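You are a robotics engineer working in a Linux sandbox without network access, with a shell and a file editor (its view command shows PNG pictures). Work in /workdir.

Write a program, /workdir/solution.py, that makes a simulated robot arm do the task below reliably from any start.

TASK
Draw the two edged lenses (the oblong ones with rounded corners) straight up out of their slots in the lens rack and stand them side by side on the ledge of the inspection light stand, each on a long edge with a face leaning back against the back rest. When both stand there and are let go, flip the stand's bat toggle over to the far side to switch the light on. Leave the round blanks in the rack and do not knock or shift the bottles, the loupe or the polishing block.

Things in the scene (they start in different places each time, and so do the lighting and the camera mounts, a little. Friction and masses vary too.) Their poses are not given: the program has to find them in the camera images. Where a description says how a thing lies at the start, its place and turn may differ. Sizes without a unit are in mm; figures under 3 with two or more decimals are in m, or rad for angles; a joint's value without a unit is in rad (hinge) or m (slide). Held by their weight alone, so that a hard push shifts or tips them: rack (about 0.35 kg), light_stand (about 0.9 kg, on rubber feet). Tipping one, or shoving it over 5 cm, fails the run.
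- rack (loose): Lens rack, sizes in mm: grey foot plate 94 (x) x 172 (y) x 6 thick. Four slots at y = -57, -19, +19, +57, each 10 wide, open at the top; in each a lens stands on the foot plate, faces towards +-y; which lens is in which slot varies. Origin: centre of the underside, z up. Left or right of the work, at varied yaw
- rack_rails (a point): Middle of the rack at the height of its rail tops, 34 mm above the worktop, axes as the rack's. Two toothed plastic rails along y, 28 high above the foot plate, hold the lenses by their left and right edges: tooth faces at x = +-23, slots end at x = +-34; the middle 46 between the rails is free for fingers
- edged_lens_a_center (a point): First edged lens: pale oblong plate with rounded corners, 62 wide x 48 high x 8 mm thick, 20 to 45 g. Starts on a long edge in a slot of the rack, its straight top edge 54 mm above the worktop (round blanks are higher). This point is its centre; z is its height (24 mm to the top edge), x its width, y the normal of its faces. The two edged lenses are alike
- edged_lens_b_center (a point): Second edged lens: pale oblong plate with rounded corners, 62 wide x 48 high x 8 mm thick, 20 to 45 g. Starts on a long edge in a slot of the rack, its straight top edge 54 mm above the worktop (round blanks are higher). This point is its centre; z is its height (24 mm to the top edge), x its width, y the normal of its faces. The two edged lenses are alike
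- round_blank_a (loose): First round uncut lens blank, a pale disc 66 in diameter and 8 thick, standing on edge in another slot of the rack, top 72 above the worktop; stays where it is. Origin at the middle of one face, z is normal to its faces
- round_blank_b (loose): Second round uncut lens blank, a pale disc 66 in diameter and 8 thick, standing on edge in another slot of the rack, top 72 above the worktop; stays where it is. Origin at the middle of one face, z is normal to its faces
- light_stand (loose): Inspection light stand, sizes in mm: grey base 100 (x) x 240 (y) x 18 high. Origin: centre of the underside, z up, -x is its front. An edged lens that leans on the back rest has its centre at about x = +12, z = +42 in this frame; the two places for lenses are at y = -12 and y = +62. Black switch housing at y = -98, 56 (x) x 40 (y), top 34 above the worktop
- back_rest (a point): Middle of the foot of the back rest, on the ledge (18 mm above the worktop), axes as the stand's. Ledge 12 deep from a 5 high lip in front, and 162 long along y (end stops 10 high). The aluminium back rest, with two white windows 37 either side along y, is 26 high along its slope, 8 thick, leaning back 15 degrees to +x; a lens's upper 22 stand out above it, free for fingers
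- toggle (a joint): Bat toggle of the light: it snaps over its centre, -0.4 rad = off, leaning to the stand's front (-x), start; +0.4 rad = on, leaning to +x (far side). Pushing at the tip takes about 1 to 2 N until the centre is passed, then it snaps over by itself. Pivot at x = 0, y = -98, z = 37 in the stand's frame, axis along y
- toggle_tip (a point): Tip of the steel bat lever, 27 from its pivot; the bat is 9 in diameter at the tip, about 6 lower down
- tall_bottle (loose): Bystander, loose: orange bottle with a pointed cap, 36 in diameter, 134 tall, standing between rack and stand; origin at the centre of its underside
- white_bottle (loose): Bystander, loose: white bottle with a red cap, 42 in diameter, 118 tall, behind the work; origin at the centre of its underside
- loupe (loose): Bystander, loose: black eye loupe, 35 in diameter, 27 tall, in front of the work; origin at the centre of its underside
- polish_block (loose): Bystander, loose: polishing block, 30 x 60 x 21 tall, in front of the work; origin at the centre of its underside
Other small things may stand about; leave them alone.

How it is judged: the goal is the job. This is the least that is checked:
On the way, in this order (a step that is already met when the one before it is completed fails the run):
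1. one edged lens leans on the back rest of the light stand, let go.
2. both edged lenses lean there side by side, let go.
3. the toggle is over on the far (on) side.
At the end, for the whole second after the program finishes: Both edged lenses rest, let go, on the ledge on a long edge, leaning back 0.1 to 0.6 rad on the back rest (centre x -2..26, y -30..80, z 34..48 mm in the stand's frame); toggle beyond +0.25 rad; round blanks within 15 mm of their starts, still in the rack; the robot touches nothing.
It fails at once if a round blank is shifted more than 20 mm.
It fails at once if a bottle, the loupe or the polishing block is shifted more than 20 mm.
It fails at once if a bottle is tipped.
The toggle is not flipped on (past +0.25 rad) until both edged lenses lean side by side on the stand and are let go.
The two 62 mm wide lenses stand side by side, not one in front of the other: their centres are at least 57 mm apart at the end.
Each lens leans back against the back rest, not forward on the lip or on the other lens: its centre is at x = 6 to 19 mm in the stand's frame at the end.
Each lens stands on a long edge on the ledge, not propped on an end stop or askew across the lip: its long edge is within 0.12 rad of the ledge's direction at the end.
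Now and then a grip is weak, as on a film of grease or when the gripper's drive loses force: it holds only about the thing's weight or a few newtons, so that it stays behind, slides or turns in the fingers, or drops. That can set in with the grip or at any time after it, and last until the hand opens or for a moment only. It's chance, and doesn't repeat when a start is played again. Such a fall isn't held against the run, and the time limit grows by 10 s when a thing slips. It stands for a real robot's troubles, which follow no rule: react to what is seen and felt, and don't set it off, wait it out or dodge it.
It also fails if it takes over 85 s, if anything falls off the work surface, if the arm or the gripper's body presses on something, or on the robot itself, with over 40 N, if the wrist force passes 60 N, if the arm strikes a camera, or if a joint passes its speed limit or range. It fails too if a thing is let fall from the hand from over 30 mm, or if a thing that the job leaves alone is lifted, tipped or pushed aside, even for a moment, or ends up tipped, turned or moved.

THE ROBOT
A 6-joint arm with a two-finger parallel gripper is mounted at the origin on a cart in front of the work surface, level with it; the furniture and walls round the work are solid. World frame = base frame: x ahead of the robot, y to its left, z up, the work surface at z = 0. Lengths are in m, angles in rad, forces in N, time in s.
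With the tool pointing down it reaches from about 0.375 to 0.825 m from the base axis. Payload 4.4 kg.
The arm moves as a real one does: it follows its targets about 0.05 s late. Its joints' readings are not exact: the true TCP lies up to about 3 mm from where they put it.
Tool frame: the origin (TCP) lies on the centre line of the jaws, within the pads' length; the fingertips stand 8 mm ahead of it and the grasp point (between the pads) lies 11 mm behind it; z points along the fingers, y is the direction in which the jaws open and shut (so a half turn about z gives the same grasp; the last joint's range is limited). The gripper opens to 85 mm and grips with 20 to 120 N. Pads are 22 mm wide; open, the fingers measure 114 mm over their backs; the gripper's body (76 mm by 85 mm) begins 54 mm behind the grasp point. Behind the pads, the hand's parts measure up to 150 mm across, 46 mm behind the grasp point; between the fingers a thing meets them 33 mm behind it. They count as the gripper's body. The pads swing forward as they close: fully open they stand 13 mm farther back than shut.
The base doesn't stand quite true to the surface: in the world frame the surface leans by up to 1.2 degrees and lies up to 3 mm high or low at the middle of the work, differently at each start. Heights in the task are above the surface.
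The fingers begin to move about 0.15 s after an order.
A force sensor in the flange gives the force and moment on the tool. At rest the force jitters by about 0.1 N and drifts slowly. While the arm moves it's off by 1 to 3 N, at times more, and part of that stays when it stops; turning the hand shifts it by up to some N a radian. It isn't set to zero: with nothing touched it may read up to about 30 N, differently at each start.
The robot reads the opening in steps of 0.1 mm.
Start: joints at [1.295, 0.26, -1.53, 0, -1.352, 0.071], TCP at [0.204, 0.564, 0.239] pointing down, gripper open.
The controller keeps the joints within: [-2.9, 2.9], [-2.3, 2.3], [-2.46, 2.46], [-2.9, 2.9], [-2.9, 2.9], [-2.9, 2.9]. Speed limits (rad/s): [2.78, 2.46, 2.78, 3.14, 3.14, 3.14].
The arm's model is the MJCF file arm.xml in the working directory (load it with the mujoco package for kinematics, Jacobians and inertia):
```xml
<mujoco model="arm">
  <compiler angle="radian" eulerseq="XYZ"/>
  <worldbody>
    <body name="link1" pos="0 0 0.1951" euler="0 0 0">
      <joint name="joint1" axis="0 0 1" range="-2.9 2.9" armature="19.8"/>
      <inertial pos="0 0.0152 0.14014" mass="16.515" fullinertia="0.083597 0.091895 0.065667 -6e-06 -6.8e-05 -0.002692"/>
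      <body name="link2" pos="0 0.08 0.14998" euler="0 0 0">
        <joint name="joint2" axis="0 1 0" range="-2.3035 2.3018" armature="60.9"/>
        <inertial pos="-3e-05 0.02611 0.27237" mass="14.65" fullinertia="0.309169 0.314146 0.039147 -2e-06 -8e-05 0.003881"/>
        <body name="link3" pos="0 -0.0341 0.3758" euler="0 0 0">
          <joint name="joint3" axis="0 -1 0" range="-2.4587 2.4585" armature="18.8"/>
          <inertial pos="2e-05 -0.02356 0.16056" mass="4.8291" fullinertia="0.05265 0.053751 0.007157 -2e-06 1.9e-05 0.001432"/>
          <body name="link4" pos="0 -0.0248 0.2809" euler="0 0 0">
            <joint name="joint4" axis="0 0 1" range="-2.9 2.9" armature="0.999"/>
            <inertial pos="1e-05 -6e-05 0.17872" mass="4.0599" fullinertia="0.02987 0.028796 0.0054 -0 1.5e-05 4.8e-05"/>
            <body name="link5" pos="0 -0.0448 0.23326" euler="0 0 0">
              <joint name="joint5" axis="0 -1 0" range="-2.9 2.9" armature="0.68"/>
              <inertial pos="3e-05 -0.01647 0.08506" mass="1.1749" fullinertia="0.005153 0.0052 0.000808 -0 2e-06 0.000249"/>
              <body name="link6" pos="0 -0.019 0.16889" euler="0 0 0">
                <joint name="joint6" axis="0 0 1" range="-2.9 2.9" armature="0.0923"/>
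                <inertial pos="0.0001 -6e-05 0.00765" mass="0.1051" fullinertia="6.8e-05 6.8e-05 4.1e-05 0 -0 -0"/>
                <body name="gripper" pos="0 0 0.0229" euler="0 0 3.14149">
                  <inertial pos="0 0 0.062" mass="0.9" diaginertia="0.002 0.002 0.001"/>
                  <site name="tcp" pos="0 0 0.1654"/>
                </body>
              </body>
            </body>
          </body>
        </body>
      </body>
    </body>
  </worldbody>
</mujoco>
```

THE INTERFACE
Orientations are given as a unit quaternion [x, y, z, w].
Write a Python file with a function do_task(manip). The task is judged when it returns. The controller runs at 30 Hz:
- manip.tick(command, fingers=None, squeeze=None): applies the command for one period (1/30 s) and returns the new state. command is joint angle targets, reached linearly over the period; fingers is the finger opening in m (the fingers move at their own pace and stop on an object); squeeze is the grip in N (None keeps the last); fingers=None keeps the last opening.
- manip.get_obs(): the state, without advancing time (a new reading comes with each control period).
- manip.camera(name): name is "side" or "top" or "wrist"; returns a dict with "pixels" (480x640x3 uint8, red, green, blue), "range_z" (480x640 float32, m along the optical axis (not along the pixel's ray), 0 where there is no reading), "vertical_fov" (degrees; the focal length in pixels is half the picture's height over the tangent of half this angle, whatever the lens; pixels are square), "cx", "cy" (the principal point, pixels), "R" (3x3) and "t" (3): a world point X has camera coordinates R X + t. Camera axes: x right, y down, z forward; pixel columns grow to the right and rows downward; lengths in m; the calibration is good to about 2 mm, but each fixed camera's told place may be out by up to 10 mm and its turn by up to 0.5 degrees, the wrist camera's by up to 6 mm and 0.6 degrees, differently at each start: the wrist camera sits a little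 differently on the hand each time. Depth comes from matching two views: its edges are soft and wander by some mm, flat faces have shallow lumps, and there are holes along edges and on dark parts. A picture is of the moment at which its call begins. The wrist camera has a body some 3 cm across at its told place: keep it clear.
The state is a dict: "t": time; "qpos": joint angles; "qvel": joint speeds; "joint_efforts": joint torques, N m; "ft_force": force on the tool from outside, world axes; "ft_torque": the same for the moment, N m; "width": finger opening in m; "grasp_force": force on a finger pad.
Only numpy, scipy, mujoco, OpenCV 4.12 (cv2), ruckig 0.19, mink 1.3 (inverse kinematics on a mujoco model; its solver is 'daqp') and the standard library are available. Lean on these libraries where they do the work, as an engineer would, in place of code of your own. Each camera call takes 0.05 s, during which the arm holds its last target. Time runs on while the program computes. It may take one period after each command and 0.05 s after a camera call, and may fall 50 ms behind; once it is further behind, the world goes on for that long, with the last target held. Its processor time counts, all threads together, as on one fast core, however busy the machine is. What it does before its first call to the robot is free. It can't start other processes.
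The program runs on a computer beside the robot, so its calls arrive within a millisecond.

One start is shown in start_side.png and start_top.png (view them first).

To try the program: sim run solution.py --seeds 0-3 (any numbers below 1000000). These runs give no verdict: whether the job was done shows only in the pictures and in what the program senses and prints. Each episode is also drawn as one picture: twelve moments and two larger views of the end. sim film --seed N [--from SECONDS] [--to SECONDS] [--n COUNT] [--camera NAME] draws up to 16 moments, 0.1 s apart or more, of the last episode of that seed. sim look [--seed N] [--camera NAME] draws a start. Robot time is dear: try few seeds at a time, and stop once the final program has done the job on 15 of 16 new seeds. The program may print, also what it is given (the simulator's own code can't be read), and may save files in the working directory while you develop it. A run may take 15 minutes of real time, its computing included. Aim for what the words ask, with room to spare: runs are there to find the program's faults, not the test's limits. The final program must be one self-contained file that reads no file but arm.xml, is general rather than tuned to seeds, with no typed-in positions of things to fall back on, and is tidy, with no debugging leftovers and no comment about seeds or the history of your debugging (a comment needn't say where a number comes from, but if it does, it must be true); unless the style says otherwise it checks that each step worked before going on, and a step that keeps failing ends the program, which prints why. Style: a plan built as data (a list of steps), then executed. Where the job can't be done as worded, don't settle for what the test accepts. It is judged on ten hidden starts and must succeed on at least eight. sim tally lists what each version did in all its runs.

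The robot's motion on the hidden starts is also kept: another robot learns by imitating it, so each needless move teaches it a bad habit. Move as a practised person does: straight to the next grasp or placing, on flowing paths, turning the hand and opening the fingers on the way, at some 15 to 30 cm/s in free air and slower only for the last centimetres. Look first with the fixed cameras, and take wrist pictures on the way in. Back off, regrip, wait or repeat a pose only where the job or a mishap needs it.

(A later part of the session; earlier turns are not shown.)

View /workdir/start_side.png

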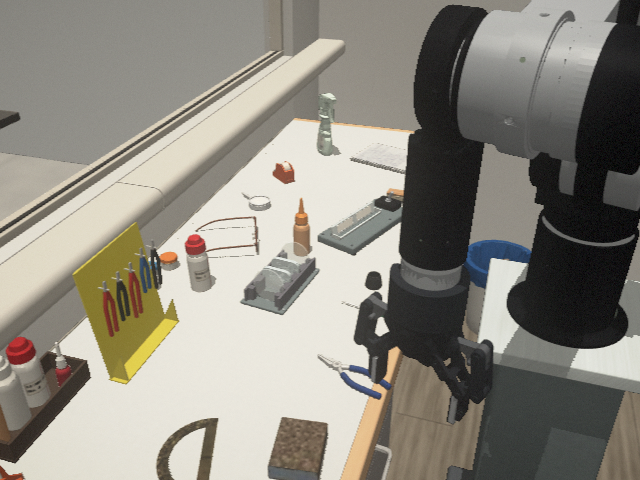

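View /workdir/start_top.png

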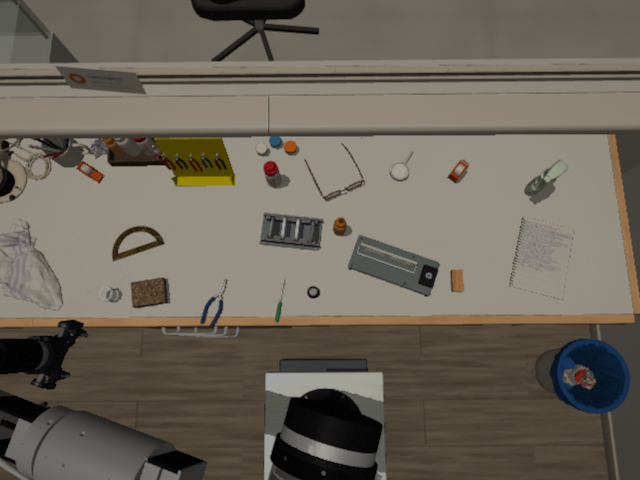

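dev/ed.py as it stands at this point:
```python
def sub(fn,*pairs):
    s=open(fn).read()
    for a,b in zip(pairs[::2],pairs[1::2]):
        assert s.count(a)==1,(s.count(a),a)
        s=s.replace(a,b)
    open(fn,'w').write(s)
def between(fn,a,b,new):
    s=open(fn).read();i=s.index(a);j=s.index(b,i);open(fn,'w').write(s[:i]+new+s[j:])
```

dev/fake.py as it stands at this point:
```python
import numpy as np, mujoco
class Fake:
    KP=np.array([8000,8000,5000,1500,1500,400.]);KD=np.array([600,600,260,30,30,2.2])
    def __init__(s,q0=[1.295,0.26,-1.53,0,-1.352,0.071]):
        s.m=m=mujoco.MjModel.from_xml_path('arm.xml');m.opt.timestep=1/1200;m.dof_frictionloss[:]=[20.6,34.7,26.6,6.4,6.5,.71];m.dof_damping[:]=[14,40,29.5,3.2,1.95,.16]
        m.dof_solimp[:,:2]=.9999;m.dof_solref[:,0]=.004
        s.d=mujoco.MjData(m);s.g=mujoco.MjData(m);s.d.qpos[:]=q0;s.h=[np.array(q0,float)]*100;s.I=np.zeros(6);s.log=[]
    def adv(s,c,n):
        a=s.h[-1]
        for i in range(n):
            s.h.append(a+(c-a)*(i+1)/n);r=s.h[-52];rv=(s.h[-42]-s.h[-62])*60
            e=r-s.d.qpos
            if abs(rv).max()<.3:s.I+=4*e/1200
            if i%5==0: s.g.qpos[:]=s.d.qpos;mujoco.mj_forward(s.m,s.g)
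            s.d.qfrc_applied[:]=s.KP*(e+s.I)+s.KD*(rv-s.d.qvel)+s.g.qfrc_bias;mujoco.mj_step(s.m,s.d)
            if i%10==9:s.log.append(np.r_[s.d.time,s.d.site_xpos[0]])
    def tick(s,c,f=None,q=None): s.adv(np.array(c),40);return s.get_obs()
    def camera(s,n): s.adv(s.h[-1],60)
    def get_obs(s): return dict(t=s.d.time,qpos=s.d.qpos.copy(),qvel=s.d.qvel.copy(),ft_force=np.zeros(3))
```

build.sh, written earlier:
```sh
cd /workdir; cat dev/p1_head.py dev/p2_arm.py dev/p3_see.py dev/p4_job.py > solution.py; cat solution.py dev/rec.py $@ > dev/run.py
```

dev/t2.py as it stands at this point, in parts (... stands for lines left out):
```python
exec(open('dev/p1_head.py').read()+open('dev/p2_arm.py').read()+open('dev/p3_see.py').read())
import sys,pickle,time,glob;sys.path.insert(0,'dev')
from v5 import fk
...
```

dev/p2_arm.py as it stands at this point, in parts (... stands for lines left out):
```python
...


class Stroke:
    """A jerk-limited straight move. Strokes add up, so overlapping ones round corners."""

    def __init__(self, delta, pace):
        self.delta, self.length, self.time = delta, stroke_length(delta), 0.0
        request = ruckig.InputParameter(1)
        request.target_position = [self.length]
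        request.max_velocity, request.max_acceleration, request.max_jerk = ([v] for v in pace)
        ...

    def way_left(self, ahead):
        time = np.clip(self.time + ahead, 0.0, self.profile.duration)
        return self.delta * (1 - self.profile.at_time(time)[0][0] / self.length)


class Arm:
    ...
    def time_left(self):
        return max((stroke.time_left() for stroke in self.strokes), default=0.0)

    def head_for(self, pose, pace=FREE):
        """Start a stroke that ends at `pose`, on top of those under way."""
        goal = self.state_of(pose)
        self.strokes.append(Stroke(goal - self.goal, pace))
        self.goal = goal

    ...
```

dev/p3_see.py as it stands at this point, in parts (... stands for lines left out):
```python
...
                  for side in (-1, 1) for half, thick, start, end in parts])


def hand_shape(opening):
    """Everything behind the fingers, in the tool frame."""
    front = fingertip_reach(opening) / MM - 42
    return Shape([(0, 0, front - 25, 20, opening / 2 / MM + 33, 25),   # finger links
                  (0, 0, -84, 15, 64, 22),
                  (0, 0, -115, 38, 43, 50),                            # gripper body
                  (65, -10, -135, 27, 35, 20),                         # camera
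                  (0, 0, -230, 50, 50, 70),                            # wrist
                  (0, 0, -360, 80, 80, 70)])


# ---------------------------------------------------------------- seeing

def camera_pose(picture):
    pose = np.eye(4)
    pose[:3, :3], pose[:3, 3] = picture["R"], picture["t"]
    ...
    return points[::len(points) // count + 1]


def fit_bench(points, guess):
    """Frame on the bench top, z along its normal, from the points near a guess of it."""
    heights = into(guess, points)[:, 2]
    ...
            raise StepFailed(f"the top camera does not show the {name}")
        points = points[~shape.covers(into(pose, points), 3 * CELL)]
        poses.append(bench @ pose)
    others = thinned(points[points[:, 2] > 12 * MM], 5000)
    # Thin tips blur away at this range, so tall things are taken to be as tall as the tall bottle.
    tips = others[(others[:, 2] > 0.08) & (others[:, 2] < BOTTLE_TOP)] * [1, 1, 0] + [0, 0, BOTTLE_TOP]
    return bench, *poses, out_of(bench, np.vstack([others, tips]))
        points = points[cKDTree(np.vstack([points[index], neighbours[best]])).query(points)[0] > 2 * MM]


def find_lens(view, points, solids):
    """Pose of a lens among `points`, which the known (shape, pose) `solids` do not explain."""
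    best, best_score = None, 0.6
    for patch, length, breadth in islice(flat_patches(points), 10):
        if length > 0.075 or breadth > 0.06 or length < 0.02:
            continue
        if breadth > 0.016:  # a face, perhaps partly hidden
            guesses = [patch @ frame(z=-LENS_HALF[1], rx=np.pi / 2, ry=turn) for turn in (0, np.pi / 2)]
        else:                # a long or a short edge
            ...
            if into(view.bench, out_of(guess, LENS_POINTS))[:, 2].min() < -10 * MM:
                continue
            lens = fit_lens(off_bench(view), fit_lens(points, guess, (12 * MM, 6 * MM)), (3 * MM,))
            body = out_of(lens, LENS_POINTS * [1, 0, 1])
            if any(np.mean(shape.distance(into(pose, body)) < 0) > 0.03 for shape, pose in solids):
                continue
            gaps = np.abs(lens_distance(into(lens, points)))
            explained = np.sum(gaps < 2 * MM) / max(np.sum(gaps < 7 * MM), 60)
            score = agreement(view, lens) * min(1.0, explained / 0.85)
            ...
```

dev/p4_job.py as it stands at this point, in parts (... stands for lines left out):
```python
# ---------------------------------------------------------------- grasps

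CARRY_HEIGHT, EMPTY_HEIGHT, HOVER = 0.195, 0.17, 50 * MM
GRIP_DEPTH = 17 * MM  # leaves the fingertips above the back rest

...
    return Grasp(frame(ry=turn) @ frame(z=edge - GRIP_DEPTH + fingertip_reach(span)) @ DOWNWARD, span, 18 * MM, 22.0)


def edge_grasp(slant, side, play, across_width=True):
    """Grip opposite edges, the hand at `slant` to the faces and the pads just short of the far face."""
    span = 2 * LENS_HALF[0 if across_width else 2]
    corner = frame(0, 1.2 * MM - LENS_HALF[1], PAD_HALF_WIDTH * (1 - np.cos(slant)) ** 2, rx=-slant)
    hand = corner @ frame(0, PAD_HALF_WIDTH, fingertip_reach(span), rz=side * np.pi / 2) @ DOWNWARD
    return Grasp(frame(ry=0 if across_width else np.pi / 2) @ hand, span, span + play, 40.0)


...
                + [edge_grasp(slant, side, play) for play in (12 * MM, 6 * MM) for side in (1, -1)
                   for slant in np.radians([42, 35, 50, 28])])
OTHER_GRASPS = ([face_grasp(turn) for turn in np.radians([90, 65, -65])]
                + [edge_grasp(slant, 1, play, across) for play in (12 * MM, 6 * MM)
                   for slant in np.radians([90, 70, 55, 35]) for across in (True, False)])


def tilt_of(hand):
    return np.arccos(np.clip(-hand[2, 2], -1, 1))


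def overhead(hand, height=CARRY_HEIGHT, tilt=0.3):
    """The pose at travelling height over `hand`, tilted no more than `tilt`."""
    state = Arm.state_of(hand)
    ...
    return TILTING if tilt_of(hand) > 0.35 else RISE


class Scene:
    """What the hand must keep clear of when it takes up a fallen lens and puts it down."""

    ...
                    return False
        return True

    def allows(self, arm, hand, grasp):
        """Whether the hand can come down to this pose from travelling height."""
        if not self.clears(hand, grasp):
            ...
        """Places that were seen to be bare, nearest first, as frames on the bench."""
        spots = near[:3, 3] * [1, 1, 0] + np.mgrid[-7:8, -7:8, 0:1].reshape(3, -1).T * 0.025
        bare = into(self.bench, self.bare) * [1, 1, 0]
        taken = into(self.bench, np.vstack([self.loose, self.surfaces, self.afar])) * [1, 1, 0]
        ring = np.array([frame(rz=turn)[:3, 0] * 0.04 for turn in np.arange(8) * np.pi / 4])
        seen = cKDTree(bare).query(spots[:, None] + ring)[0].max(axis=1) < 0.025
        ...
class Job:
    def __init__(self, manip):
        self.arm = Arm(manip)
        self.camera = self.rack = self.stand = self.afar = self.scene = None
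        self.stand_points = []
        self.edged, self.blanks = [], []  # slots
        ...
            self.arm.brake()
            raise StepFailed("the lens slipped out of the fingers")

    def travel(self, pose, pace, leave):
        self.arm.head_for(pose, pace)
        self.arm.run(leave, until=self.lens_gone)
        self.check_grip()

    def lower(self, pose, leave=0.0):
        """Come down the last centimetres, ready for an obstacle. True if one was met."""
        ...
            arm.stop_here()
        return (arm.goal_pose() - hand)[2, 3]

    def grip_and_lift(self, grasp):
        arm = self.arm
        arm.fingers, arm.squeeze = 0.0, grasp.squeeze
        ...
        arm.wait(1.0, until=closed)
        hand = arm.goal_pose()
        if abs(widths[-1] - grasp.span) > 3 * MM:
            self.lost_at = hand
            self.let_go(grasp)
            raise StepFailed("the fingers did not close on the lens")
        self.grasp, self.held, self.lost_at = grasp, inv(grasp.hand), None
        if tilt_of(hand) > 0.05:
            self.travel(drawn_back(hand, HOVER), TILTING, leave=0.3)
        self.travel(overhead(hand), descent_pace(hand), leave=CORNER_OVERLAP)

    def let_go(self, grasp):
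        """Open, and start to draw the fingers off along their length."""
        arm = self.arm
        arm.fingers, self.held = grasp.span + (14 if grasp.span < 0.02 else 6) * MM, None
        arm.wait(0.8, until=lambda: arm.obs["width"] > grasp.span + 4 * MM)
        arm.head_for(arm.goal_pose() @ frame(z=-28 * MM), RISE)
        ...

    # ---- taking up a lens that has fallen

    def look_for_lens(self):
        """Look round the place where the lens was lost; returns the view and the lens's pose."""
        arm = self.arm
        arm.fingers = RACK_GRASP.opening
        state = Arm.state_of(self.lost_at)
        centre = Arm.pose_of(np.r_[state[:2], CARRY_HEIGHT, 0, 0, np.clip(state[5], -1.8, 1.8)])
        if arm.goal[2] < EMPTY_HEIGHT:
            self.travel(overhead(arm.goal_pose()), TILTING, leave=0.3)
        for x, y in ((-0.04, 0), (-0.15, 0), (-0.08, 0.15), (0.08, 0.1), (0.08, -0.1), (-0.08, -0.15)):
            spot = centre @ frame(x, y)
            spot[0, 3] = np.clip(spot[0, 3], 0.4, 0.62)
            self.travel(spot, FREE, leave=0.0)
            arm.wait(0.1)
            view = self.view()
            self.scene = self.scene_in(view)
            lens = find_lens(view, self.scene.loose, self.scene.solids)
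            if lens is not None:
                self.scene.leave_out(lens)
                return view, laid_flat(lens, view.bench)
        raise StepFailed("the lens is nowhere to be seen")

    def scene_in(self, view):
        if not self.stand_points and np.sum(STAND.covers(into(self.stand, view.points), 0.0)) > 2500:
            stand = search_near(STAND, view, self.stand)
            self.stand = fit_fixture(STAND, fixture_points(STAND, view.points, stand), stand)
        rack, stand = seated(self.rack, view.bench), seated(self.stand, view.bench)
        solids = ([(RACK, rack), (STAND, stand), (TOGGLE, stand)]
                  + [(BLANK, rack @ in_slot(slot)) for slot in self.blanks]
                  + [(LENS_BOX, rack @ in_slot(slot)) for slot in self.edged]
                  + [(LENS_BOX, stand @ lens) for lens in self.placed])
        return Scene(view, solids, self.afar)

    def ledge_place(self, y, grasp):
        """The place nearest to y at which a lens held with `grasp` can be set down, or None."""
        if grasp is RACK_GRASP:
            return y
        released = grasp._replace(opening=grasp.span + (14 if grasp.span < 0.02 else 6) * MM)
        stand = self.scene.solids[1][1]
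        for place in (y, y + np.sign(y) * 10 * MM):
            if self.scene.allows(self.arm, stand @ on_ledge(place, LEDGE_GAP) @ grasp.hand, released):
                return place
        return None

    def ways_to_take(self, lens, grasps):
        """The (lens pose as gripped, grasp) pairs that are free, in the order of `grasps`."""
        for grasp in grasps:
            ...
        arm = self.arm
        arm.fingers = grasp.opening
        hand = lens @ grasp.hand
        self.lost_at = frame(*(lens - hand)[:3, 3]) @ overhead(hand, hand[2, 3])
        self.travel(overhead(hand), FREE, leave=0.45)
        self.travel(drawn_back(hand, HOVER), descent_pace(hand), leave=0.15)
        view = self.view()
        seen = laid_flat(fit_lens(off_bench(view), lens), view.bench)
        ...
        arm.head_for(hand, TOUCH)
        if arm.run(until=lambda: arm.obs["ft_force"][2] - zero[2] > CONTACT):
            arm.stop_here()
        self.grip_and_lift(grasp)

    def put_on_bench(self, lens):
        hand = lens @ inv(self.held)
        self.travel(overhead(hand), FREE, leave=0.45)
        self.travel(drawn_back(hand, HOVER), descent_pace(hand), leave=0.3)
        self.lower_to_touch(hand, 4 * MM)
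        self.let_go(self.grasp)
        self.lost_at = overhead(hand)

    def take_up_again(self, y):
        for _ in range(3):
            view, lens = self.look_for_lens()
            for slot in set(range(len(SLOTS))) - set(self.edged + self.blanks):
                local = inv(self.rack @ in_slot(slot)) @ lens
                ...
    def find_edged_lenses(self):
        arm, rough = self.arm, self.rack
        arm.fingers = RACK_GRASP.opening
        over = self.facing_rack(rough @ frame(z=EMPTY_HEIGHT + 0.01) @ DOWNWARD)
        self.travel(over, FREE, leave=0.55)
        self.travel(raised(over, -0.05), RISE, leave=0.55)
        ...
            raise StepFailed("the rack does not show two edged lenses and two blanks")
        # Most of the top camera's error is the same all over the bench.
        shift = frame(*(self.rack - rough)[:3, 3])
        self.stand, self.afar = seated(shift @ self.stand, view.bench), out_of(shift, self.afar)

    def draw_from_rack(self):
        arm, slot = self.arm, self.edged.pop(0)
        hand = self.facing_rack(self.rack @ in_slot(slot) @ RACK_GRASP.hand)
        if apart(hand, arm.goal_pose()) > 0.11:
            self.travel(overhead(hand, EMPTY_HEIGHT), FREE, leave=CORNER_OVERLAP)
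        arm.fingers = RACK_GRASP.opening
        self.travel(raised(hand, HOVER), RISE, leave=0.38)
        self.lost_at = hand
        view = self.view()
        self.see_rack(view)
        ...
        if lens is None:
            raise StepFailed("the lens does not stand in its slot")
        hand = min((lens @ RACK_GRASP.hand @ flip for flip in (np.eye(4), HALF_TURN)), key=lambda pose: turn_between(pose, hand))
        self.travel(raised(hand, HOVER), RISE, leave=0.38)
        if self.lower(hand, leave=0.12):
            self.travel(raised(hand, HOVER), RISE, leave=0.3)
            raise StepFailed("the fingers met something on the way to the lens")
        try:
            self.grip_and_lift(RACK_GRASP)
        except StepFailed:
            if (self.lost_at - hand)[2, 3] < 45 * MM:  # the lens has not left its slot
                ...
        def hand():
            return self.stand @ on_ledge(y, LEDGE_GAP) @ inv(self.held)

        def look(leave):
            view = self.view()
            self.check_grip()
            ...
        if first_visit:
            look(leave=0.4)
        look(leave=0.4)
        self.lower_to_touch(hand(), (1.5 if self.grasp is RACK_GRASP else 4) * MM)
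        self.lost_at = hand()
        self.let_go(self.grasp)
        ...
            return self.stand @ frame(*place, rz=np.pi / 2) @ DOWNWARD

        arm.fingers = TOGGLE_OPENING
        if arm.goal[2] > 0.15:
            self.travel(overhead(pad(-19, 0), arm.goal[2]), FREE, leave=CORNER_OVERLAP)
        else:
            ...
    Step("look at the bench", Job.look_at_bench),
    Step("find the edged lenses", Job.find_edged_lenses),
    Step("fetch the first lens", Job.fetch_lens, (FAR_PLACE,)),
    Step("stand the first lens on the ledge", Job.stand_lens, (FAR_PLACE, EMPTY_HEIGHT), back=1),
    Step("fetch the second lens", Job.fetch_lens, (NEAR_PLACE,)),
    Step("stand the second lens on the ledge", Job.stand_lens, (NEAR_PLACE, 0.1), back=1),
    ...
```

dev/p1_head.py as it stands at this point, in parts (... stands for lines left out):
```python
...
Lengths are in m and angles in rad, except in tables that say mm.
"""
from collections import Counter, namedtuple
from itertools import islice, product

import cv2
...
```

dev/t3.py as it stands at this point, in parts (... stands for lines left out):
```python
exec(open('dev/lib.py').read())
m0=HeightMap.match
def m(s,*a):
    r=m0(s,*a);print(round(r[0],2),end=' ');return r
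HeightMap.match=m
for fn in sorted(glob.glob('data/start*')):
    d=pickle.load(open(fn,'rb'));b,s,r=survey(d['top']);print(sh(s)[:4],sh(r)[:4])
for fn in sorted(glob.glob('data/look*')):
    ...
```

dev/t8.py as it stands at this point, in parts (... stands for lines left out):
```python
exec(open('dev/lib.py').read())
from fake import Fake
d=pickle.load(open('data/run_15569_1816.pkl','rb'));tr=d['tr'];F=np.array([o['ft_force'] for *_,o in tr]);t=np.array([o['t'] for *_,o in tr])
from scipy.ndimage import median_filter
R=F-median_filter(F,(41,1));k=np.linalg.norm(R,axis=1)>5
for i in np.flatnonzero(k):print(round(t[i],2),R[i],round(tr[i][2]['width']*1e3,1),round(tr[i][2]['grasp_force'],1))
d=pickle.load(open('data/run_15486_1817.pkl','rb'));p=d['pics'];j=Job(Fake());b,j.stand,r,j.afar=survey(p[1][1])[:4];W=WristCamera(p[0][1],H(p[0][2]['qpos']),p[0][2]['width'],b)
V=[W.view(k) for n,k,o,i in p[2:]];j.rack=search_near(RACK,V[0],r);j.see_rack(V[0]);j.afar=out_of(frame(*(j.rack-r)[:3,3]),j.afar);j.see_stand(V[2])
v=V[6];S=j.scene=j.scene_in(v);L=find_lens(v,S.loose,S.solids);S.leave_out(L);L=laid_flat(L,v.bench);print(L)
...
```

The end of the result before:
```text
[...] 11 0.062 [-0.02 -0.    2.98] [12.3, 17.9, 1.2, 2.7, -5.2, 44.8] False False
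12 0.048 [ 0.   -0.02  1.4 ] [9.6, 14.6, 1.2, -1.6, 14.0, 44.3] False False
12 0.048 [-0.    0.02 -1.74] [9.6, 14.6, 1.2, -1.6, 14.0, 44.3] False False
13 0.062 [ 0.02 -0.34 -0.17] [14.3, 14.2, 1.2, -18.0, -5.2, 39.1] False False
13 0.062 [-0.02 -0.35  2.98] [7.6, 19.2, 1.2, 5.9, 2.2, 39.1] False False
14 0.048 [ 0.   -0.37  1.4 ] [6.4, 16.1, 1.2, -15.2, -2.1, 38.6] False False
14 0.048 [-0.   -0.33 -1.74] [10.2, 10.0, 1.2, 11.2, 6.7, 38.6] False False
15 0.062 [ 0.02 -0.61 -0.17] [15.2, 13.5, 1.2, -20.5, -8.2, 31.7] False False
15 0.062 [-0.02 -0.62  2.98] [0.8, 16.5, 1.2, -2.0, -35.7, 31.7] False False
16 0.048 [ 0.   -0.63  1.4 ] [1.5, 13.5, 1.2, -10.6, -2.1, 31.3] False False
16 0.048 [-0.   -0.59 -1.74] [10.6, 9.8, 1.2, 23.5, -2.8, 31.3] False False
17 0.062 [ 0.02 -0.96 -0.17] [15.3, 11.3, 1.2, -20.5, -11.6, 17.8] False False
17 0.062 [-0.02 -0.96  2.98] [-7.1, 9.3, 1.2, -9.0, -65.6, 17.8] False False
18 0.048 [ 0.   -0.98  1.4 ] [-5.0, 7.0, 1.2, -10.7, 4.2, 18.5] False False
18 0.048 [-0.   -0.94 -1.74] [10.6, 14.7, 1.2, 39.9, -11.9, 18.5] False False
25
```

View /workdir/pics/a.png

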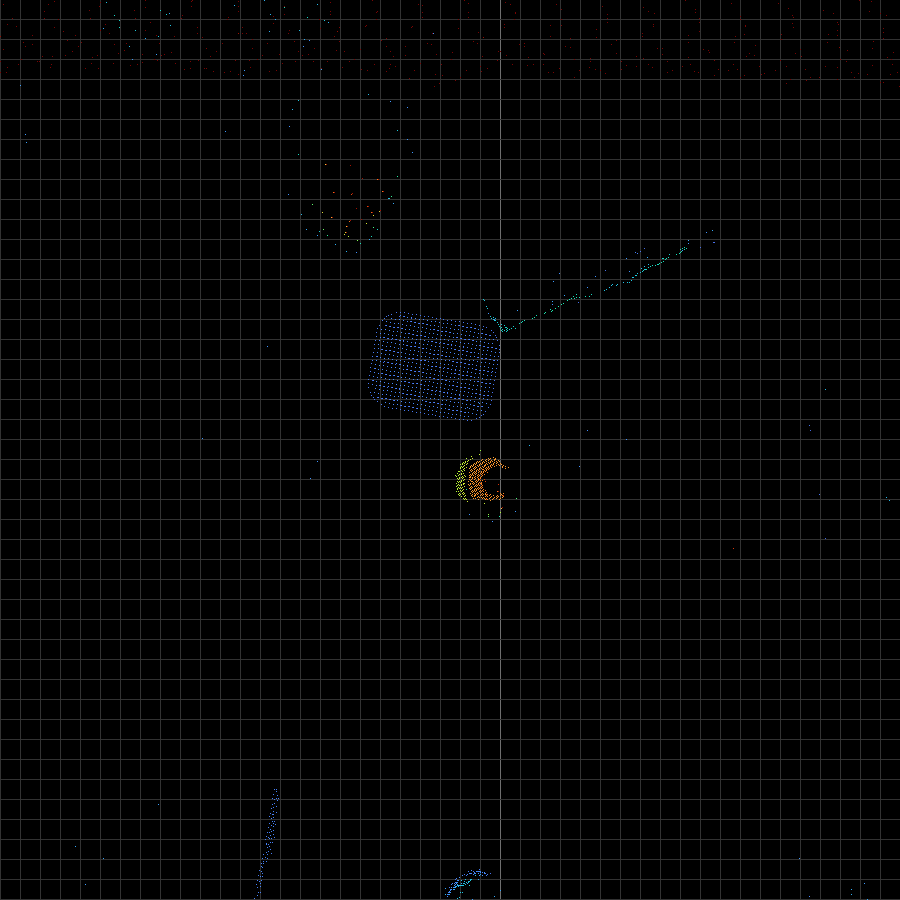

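```bash
cd /workdir; python - <<'E'
import sys;sys.path.insert(0,'dev')
from ed import *
f='dev/p2_arm.py'
sub(f,'''    """A jerk-limited straight move. Strokes add up, so overlapping ones round corners."""

    def __init__(self, delta, pace):
        self.delta, self.length, self.time = delta, stroke_length(delta), 0.0
''','''    """A jerk-limited move, straight or bowed. Strokes add up, so overlapping ones round corners."""

    def __init__(self, delta, pace, bow=(0, 0)):
        self.delta, self.bow, self.time = delta, np.r_[bow, np.zeros(4)], 0.0
        self.length = np.hypot(stroke_length(delta), 2.5 * np.linalg.norm(bow))
''','''        return self.delta * (1 - self.profile.at_time(time)[0][0] / self.length)
''','''        done = self.profile.at_time(time)[0][0] / self.length
        return (1 - done) * (self.delta - 4 * done * self.bow)
''','def head_for(self, pose, pace=FREE):','def head_for(self, pose, pace, bow=(0, 0)):','Stroke(goal - self.goal, pace)','Stroke(goal - self.goal, pace, bow)')

f='dev/p3_see.py'
between(f,'def hand_shape','# ---------------------------------------------------------------- seeing','''def hand_shape(opening):
    """Everything behind the fingers, in the tool frame."""
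    front, half = fingertip_reach(opening) / MM - 42, opening / 2 / MM
    return Shape([(0, 0, front - 25, 20, half + 14, 25),   # finger links
                  (0, 0, front - 25, 14, half + 33, 25),
                  (0, 0, -84, 14, 64, 22),
                  (0, 0, -115, 38, 26, 50),                # rounded body
                  (0, 0, -115, 30, 43, 50),
                  (65, -10, -135, 27, 35, 20),             # camera
                  (0, 0, -230, 50, 50, 70),                # wrist
                  (0, 0, -360, 80, 80, 70)])


''')
sub(f,'''def fit_bench''','''def one_per_cube(points, size):
    cubes = np.floor(points / size).astype(np.int64) @ [1 << 40, 1 << 20, 1]
    return points[np.unique(cubes, return_index=True)[1]]


def fit_bench''','''    others = thinned(points[points[:, 2] > 12 * MM], 5000)
''','''    others = one_per_cube(points[points[:, 2] > 7 * MM], 5 * MM)
''','def find_lens(view, points, solids):','def find_lens(view, points, solids, before):',
'''    """Pose of a lens among `points`, which the known (shape, pose) `solids` do not explain."""
    best, best_score = None, 0.6
''','''    """Pose of a lens among `points`, which the known (shape, pose) `solids` do not explain.

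    `before` holds the points of the other things that stood on the bench at the start.
    """
    best, best_score = None, 0.7
''','''            body = out_of(lens, LENS_POINTS * [1, 0, 1])
            if any(np.mean(shape.distance(into(pose, body)) < 0) > 0.03 for shape, pose in solids):
                continue
''','''            if not can_rest_at(lens, view.bench, solids, before):
                continue
''','def find_lens(','''def can_rest_at(lens, bench, solids, before):
    """Whether a lens there is borne by the bench or a solid, and takes no other thing's room."""
    skin, core = out_of(lens, LENS_POINTS), out_of(lens, LENS_POINTS * [1, 0, 1])
    gaps = [into(bench, skin)[:, 2].min()] + [shape.distance(into(pose, skin)).min() for shape, pose in solids]
    clash = any(np.mean(shape.distance(into(pose, core)) < 0) > 0.03 for shape, pose in solids)
    was_there = np.sum(lens_distance(into(lens, before)) < 3 * MM) > 70
    return min(gaps) < 3 * MM and not clash and not was_there


def find_lens(''')

f='dev/p4_job.py'
sub(f,'CARRY_HEIGHT, EMPTY_HEIGHT, HOVER = 0.195, 0.17, 50 * MM','''LOW_ROAD = 0.14    # TCP height at which a held lens clears the rack and the stand
HIGH_ROAD = 0.195  # and at which it clears the bottles too
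LOOKOUT, HOVER = 0.23, 50 * MM''','height=CARRY_HEIGHT','height=HIGH_ROAD',
'def edge_grasp(slant, side, play, across_width=True):','def edge_grasp(slant, side, play, across_width=True, along=0.0):',
'PAD_HALF_WIDTH * (1 - np.cos(slant)) ** 2, rx','PAD_HALF_WIDTH * (1 - np.cos(slant)) ** 2 + along, rx','span + play, 40.0','span + play, 30.0',
'''                + [edge_grasp(slant, 1, play, across) for play in (12 * MM, 6 * MM)
                   for slant in np.radians([90, 70, 55, 35]) for across in (True, False)])''',
'''                + [edge_grasp(slant, side, play, across, along)
                   for play, along in np.array([(12, 0), (6, 0), (6, 11), (6, -11)]) * MM
                   for slant, side in zip(np.radians([90, 78, 78, 65, 65, 50, 35]), (1, 1, -1, 1, -1, 1, 1))
                   for across in (True, False)])''')
between(f,'class Scene:','    def allows(','''def bow_round(start, end, tall):
    """The least sideways bow of a level path that keeps a held lens off `tall` things, or None."""
    done = np.linspace(0, 1, 25)[:, None]
    straight = start + done * (end - start)
    sideways = np.array([[0, -1], [1, 0]]) @ (end - start) / np.linalg.norm(end - start)
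    room = np.clip(tall.query([start, end])[0].min() - 5 * MM, 55 * MM, 65 * MM)
    nearest, farthest = min(0.42, start[0], end[0]), max(0.62, start[0], end[0])
    for size in sorted(np.arange(-12, 13) * 0.01, key=abs):
        path = straight + 4 * done * (1 - done) * size * sideways
        if nearest <= path[:, 0].min() + MM and path[:, 0].max() - MM <= farthest and tall.query(path)[0].min() > room:
            return size * sideways
    return None


class Scene:
    """What the hand must keep clear of when it takes up a fallen lens and puts it down."""

    def __init__(self, view, solids, afar):
        self.bench, self.solids = view.bench, solids
        points = out_of(view.camera, camera_points(view.picture, 2, steepest=2.5))
        heights = into(view.bench, points)[:, 2]
        wanted = (into(view.hand, points)[:, 2] > 20 * MM) & (heights > -5 * MM) & (heights < 0.15)
        self.bare, self.loose = points[wanted & (heights < 3.5 * MM)], points[wanted & (heights >= 3.5 * MM)]
        for shape, pose in solids:
            self.loose = self.loose[shape.distance(into(pose, self.loose)) > 3.5 * MM]
        surfaces = np.vstack([out_of(pose, shape.surface(4 * MM)) for shape, pose in solids])
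        self.surfaces = surfaces[into(view.bench, surfaces)[:, 2] > 0]
        # The top camera's rough points count only where the wrist camera shows nothing as tall.
        self.afar = afar[cKDTree(self.loose * [1, 1, 0.5]).query(afar * [1, 1, 0.5], distance_upper_bound=0.02)[0] > 0.02]
        self.obstacles = []

    def leave_out(self, lens):
        """Gather the obstacles, each with the doubt about its place, without the lens itself."""
        tops = one_per_cube(self.loose[lens_distance(into(lens, self.loose)) > 4 * MM], 2.5 * MM)
        columns = np.vstack([tops - [0, 0, depth] for depth in np.arange(0, 0.15, 0.012)])
        columns = one_per_cube(columns[into(self.bench, columns)[:, 2] > 3 * MM], 2.5 * MM)
        self.obstacles = [(self.surfaces, 0.0), (columns, 1.5 * MM), (self.afar, 8 * MM)]

    def clears(self, hand, grasp):
        if tilt_of(hand) > 1.12:
            return False
        for shape, corners, margin in outline(grasp.span, grasp.opening):
            low, high = corners.min(axis=0) - 0.012, corners.max(axis=0) + 0.012
            corners = out_of(hand, corners)
            if into(self.bench, corners)[:, 2].min() < margin:
                return False
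            if any(solid.distance(into(pose, corners)).min() < margin for solid, pose in self.solids):
                return False
            for points, doubt in self.obstacles:
                local = into(hand, points)
                local = local[((local > low) & (local < high)).all(axis=1)]
                if np.sum(shape.distance(local) < margin + doubt) > 2:
                    return False
        return True

''')
sub(f,'def tilt_of(hand):','''def release_opening(grasp):
    return grasp.span + (14 if grasp.span < 0.02 else 6) * MM


@cache
def outline(span, opening):
    """The fingers and the rest of the hand, each with its corners and the gap it must keep."""
    parts = (finger_shape(span, opening), 0.4 * MM), (hand_shape(opening), 3 * MM)
    return [(shape, shape.surface(1.0), margin) for shape, margin in parts]


def tilt_of(hand):''',"np.vstack([self.loose, self.surfaces, self.afar])","np.vstack([points for points, _ in self.obstacles])",
'arm.fingers, self.held = grasp.span + (14 if grasp.span < 0.02 else 6) * MM, None','arm.fingers, self.held = release_opening(grasp), None',
'opening=grasp.span + (14 if grasp.span < 0.02 else 6) * MM','opening=release_opening(grasp)',
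'''    def travel(self, pose, pace, leave):
        self.arm.head_for(pose, pace)
        self.arm.run(leave, until=self.lens_gone)
        self.check_grip()
''','''    def travel(self, pose, pace, leave, bow=(0, 0)):
        self.arm.head_for(pose, pace, bow)
        self.arm.run(leave, until=self.lens_gone)
        self.check_grip()

    def cross_to(self, hand):
        """Go to above a pose: low and round the bottles if there is such a way, else over them."""
        here = self.arm.goal_pose()
        if here[2, 3] < HIGH_ROAD - MM:
            bow = bow_round(here[:2, 3], hand[:2, 3], self.tall) if tilt_of(hand) < 0.35 else None
            if bow is not None:
                return self.travel(overhead(hand, LOW_ROAD), FREE, CORNER_OVERLAP, bow)
            self.travel(at_height(here, HIGH_ROAD), RISE, leave=0.45)
        self.travel(overhead(hand), FREE, CORNER_OVERLAP if tilt_of(hand) < 0.35 else 0.45)
''',
'def grip_and_lift(self, grasp):','def grip_and_lift(self, grasp, height):',
'self.travel(overhead(hand), descent_pace(hand), leave=CORNER_OVERLAP)\n\n    def let_go','self.travel(overhead(hand, height), descent_pace(hand), leave=0.5)\n\n    def let_go',
'self.grip_and_lift(grasp)','self.grip_and_lift(grasp, HIGH_ROAD)','self.grip_and_lift(RACK_GRASP)','self.grip_and_lift(RACK_GRASP, LOW_ROAD)',
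'self.afar = self.scene = None','self.afar = self.tall = self.scene = None',
'frame(z=EMPTY_HEIGHT + 0.01)','frame(z=BOTTLE_TOP + 0.045)',
'''out_of(shift, self.afar)
''','''out_of(shift, self.afar)
        self.tall = cKDTree(self.afar[self.afar[:, 2] > 55 * MM, :2])
''',
'self.travel(overhead(hand, EMPTY_HEIGHT), FREE, leave=CORNER_OVERLAP)','self.cross_to(hand)',
'''RISE, leave=0.38)
        self.lost_at = hand''','''RISE, leave=0.34)
        self.lost_at = hand''','''RISE, leave=0.38)
        if self.lower''','''RISE, leave=0.34)
        if self.lower''',
'(FAR_PLACE, EMPTY_HEIGHT)','(FAR_PLACE, LOW_ROAD)','if arm.goal[2] > 0.15:','if arm.goal[2] > LOW_ROAD:')
between(f,'        def look(leave):','        self.lower_to_touch(hand(),','''        self.cross_to(hand())
        self.travel(raised(hand(), HOVER), descent_pace(hand()), leave=0.34)
        view = self.view()
        self.see_stand(view)
        self.held = lens_in_hand(view, self.held, self.grasp.span)
        self.travel(raised(hand(), HOVER), RISE, leave=0.34)
''')
between(f,'    def look_for_lens','    def ledge_place','''    def look_for_lens(self):
        """Look round the place where the lens was lost, ending above it; returns its pose."""
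        arm = self.arm
        arm.fingers = RACK_GRASP.opening
        facing = frame(rz=np.clip(arm.goal[5], -1.8, 1.8)) @ DOWNWARD

        def lookout(place):
            return frame(np.clip(place[0], 0.4, 0.64), np.clip(place[1], -0.48, 0.48), LOOKOUT) @ facing

        if arm.goal[2] < HIGH_ROAD - MM:
            self.travel(overhead(arm.goal_pose(), LOOKOUT), descent_pace(arm.goal_pose()), leave=0.6)
        offsets = (0, 0), (-0.17, 0), (-0.1, 0.2), (0.1, 0.2), (0.17, 0), (0.1, -0.2), (-0.1, -0.2)
        spots = [lookout(self.lost_at[:3, 3] + facing[:3, :2] @ offset) for offset in offsets]
        for _ in range(len(spots) + 2):
            if not spots:
                break
            spot = spots.pop(0)
            self.travel(spot, FREE, leave=0.0)
            view = self.view()
            self.scene = self.scene_in(view)
            lens = find_lens(view, self.scene.loose, self.scene.solids, self.afar)
            if lens is None:
                continue
            above = lookout(lens[:3, 3] - 0.02 * facing[:3, 0])
            if apart(above, spot) < 0.07:
                self.scene.leave_out(lens)
                self.lost_at = spot
                return laid_flat(lens, view.bench)
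            spots.insert(0, above)
        raise StepFailed("the lens is nowhere to be seen")

    def scene_in(self, view):
        if not self.stand_points and np.sum(STAND.covers(into(self.stand, view.points), 0.0)) > 2500:
            with suppress(StepFailed):
                stand = search_near(STAND, view, self.stand)
                self.stand = fit_fixture(STAND, fixture_points(STAND, view.points, stand), stand)
        rack, stand = seated(self.rack, view.bench), seated(self.stand, view.bench)
        solids = ([(RACK, rack), (STAND, stand), (TOGGLE, stand)]
                  + [(BLANK, rack @ in_slot(slot)) for slot in self.blanks]
                  + [(LENS_BOX, rack @ in_slot(slot)) for slot in self.edged]
                  + [(LENS_BOX, stand @ lens) for lens in self.placed])
        return Scene(view, solids, self.afar)

''')
sub(f,'view, lens = self.look_for_lens()','lens = self.look_for_lens()','        self.lost_at = frame(*(lens - hand)[:3, 3]) @ overhead(hand, hand[2, 3])\n','','self.lost_at = overhead(hand)','self.lost_at = hand',
'stand = self.scene.solids[1][1]','stand = seated(self.stand, self.scene.bench)',
'        self.travel(overhead(hand), FREE, leave=0.45)\n        self.travel(drawn_back(hand, HOVER), descent_pace(hand), leave=0.15)','        self.travel(overhead(hand), FREE, leave=0.3)\n        self.travel(drawn_back(hand, HOVER), descent_pace(hand), leave=0.15)',
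'        self.travel(overhead(hand), FREE, leave=0.45)\n        self.travel(drawn_back(hand, HOVER), descent_pace(hand), leave=0.3)','        self.travel(overhead(hand), FREE, leave=0.3)\n        self.travel(drawn_back(hand, HOVER), descent_pace(hand), leave=0.3)')
sub('dev/p1_head.py','from itertools','from contextlib import suppress\nfrom functools import cache\nfrom itertools')
E
sh dev/build.sh
cat > dev/t9.py <<'E'
exec(open('dev/lib.py').read())
from fake import Fake
def load(fn,si):
    d=pickle.load(open(fn,'rb'));p=d['pics'];j=Job(Fake());b,j.stand,r,j.afar=survey(p[1][1])[:4];W=WristCamera(p[0][1],H(p[0][2]['qpos']),p[0][2]['width'],b)
    V=[W.view(k) for n,k,o,i in p[2:]];j.rack=search_near(RACK,V[0],r);j.see_rack(V[0]);s=frame(*(j.rack-r)[:3,3]);j.afar=out_of(s,j.afar);j.stand=s@j.stand
    t=slot_tops(V[0],j.rack);j.blanks=list(np.flatnonzero(t>.063));j.edged=list(np.flatnonzero(t<.063))[1:]
    if si:j.see_stand(V[si])
    return j,V
def plan(j,L,y):
    useful=[g for g in LEDGE_GRASPS if j.ledge_place(y,g) is not None]
    for w in j.ways_to_take(L,useful):return 'direct',Arm.state_of(w[0]@w[1].hand)
    n=0
    for pose,g in islice(j.ways_to_take(L,OTHER_GRASPS+LEDGE_GRASPS),4):
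        r=j.resting_place(pose,g,useful[:10]);n+=1
        if r is not None:return 'staged',Arm.state_of(pose@g.hand),r[:3,3]
    return 'none',n
if __name__=='__main__':
  for fn,si,I in(('data/run_15486_1817.pkl',2,(6,7)),('data/run_15533_1818.pkl',0,range(3,10)),('data/run_15569_1816.pkl',2,(6,8))):
    j,V=load(fn,si)
    for i in I:
        t=time.process_time();v=V[i];S=j.scene=j.scene_in(v);L=find_lens(v,S.loose,S.solids,j.afar);t1=time.process_time()
        if L is None:print(i,None,t1-t);continue
        S.leave_out(L);L=laid_flat(L,v.bench);print(i,L[:3,3]*1e3,plan(j,L,.062),t1-t,time.process_time()-t1)
  for fn in sorted(glob.glob('data/start*')):
    d=pickle.load(open(fn,'rb'));t=time.process_time();b,s,r,afar=survey(d['top']);t=time.process_time()-t;tall=cKDTree(afar[afar[:,2]>.055,:2])
    print(round(t,2),len(afar),[bow_round((r@in_slot(k))[:2,3],(s@on_ledge(y))[:2,3],tall) for k in(0,3) for y in(.062,-.012)])
E
OMP_NUM_THREADS=1 OPENBLAS_NUM_THREADS=1 python dev/t9.py
```

```text
6 [616.82  32.97   3.03] ('none', 4) 0.2787233579999999 1.747560545
7 [617.19  32.93   3.02] ('none', 4) 0.2235616359999999 1.579656579
3 None 0.24221536999999937
4 None 0.23142249599999953
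5 None 0.4777930469999996
6 None 0.2700152650000005
7 None 0.2898481849999994
8 None 0.2407470310000006
9 None 0.2374701470000007
6 [459.94  78.71   6.85] ('none', 4) 0.17327412800000097 1.681521858
8 [458.57  79.39   6.96] ('direct', array([0.46, 0.08, 0.01, 0.01, 0.83, 2.13])) 0.1581167360000002 1.3567066819999987
0.23 29642 [array([-0.08,  0.02]), array([-0.08,  0.02]), array([-0.01,  0.  ]), array([-0.02,  0.01])]
0.26 29405 [array([-0.09, -0.01]), array([-0.08, -0.01]), array([-0.1 , -0.01]), array([-0.08, -0.01])]
0.22 28017 [array([0., 0.]), array([0., 0.]), array([-0.01,  0.  ]), array([-0.01, -0.  ])]
0.27 32681 [array([0., 0.]), array([0., 0.]), array([-0.04,  0.01]), array([-0.04,  0.01])]
0.21 27303 [array([-0.12,  0.03]), array([-0.12,  0.03]), array([-0.1 ,  0.01]), array([-0.09,  0.01])]
0.23 33217 [array([-0.11, -0.  ]), array([-0.09, -0.01]), array([-0.11, -0.  ]), array([-0.1 , -0.01])]
0.29 29084 [array([-0.05, -0.  ]), array([-0.04, -0.  ]), array([-0.07,  0.  ]), array([-0.06,  0.  ])]
0.34 30059 [array([-0., -0.]), array([-0.,  0.]), array([-0.02, -0.  ]), array([-0.02, -0.  ])]
```

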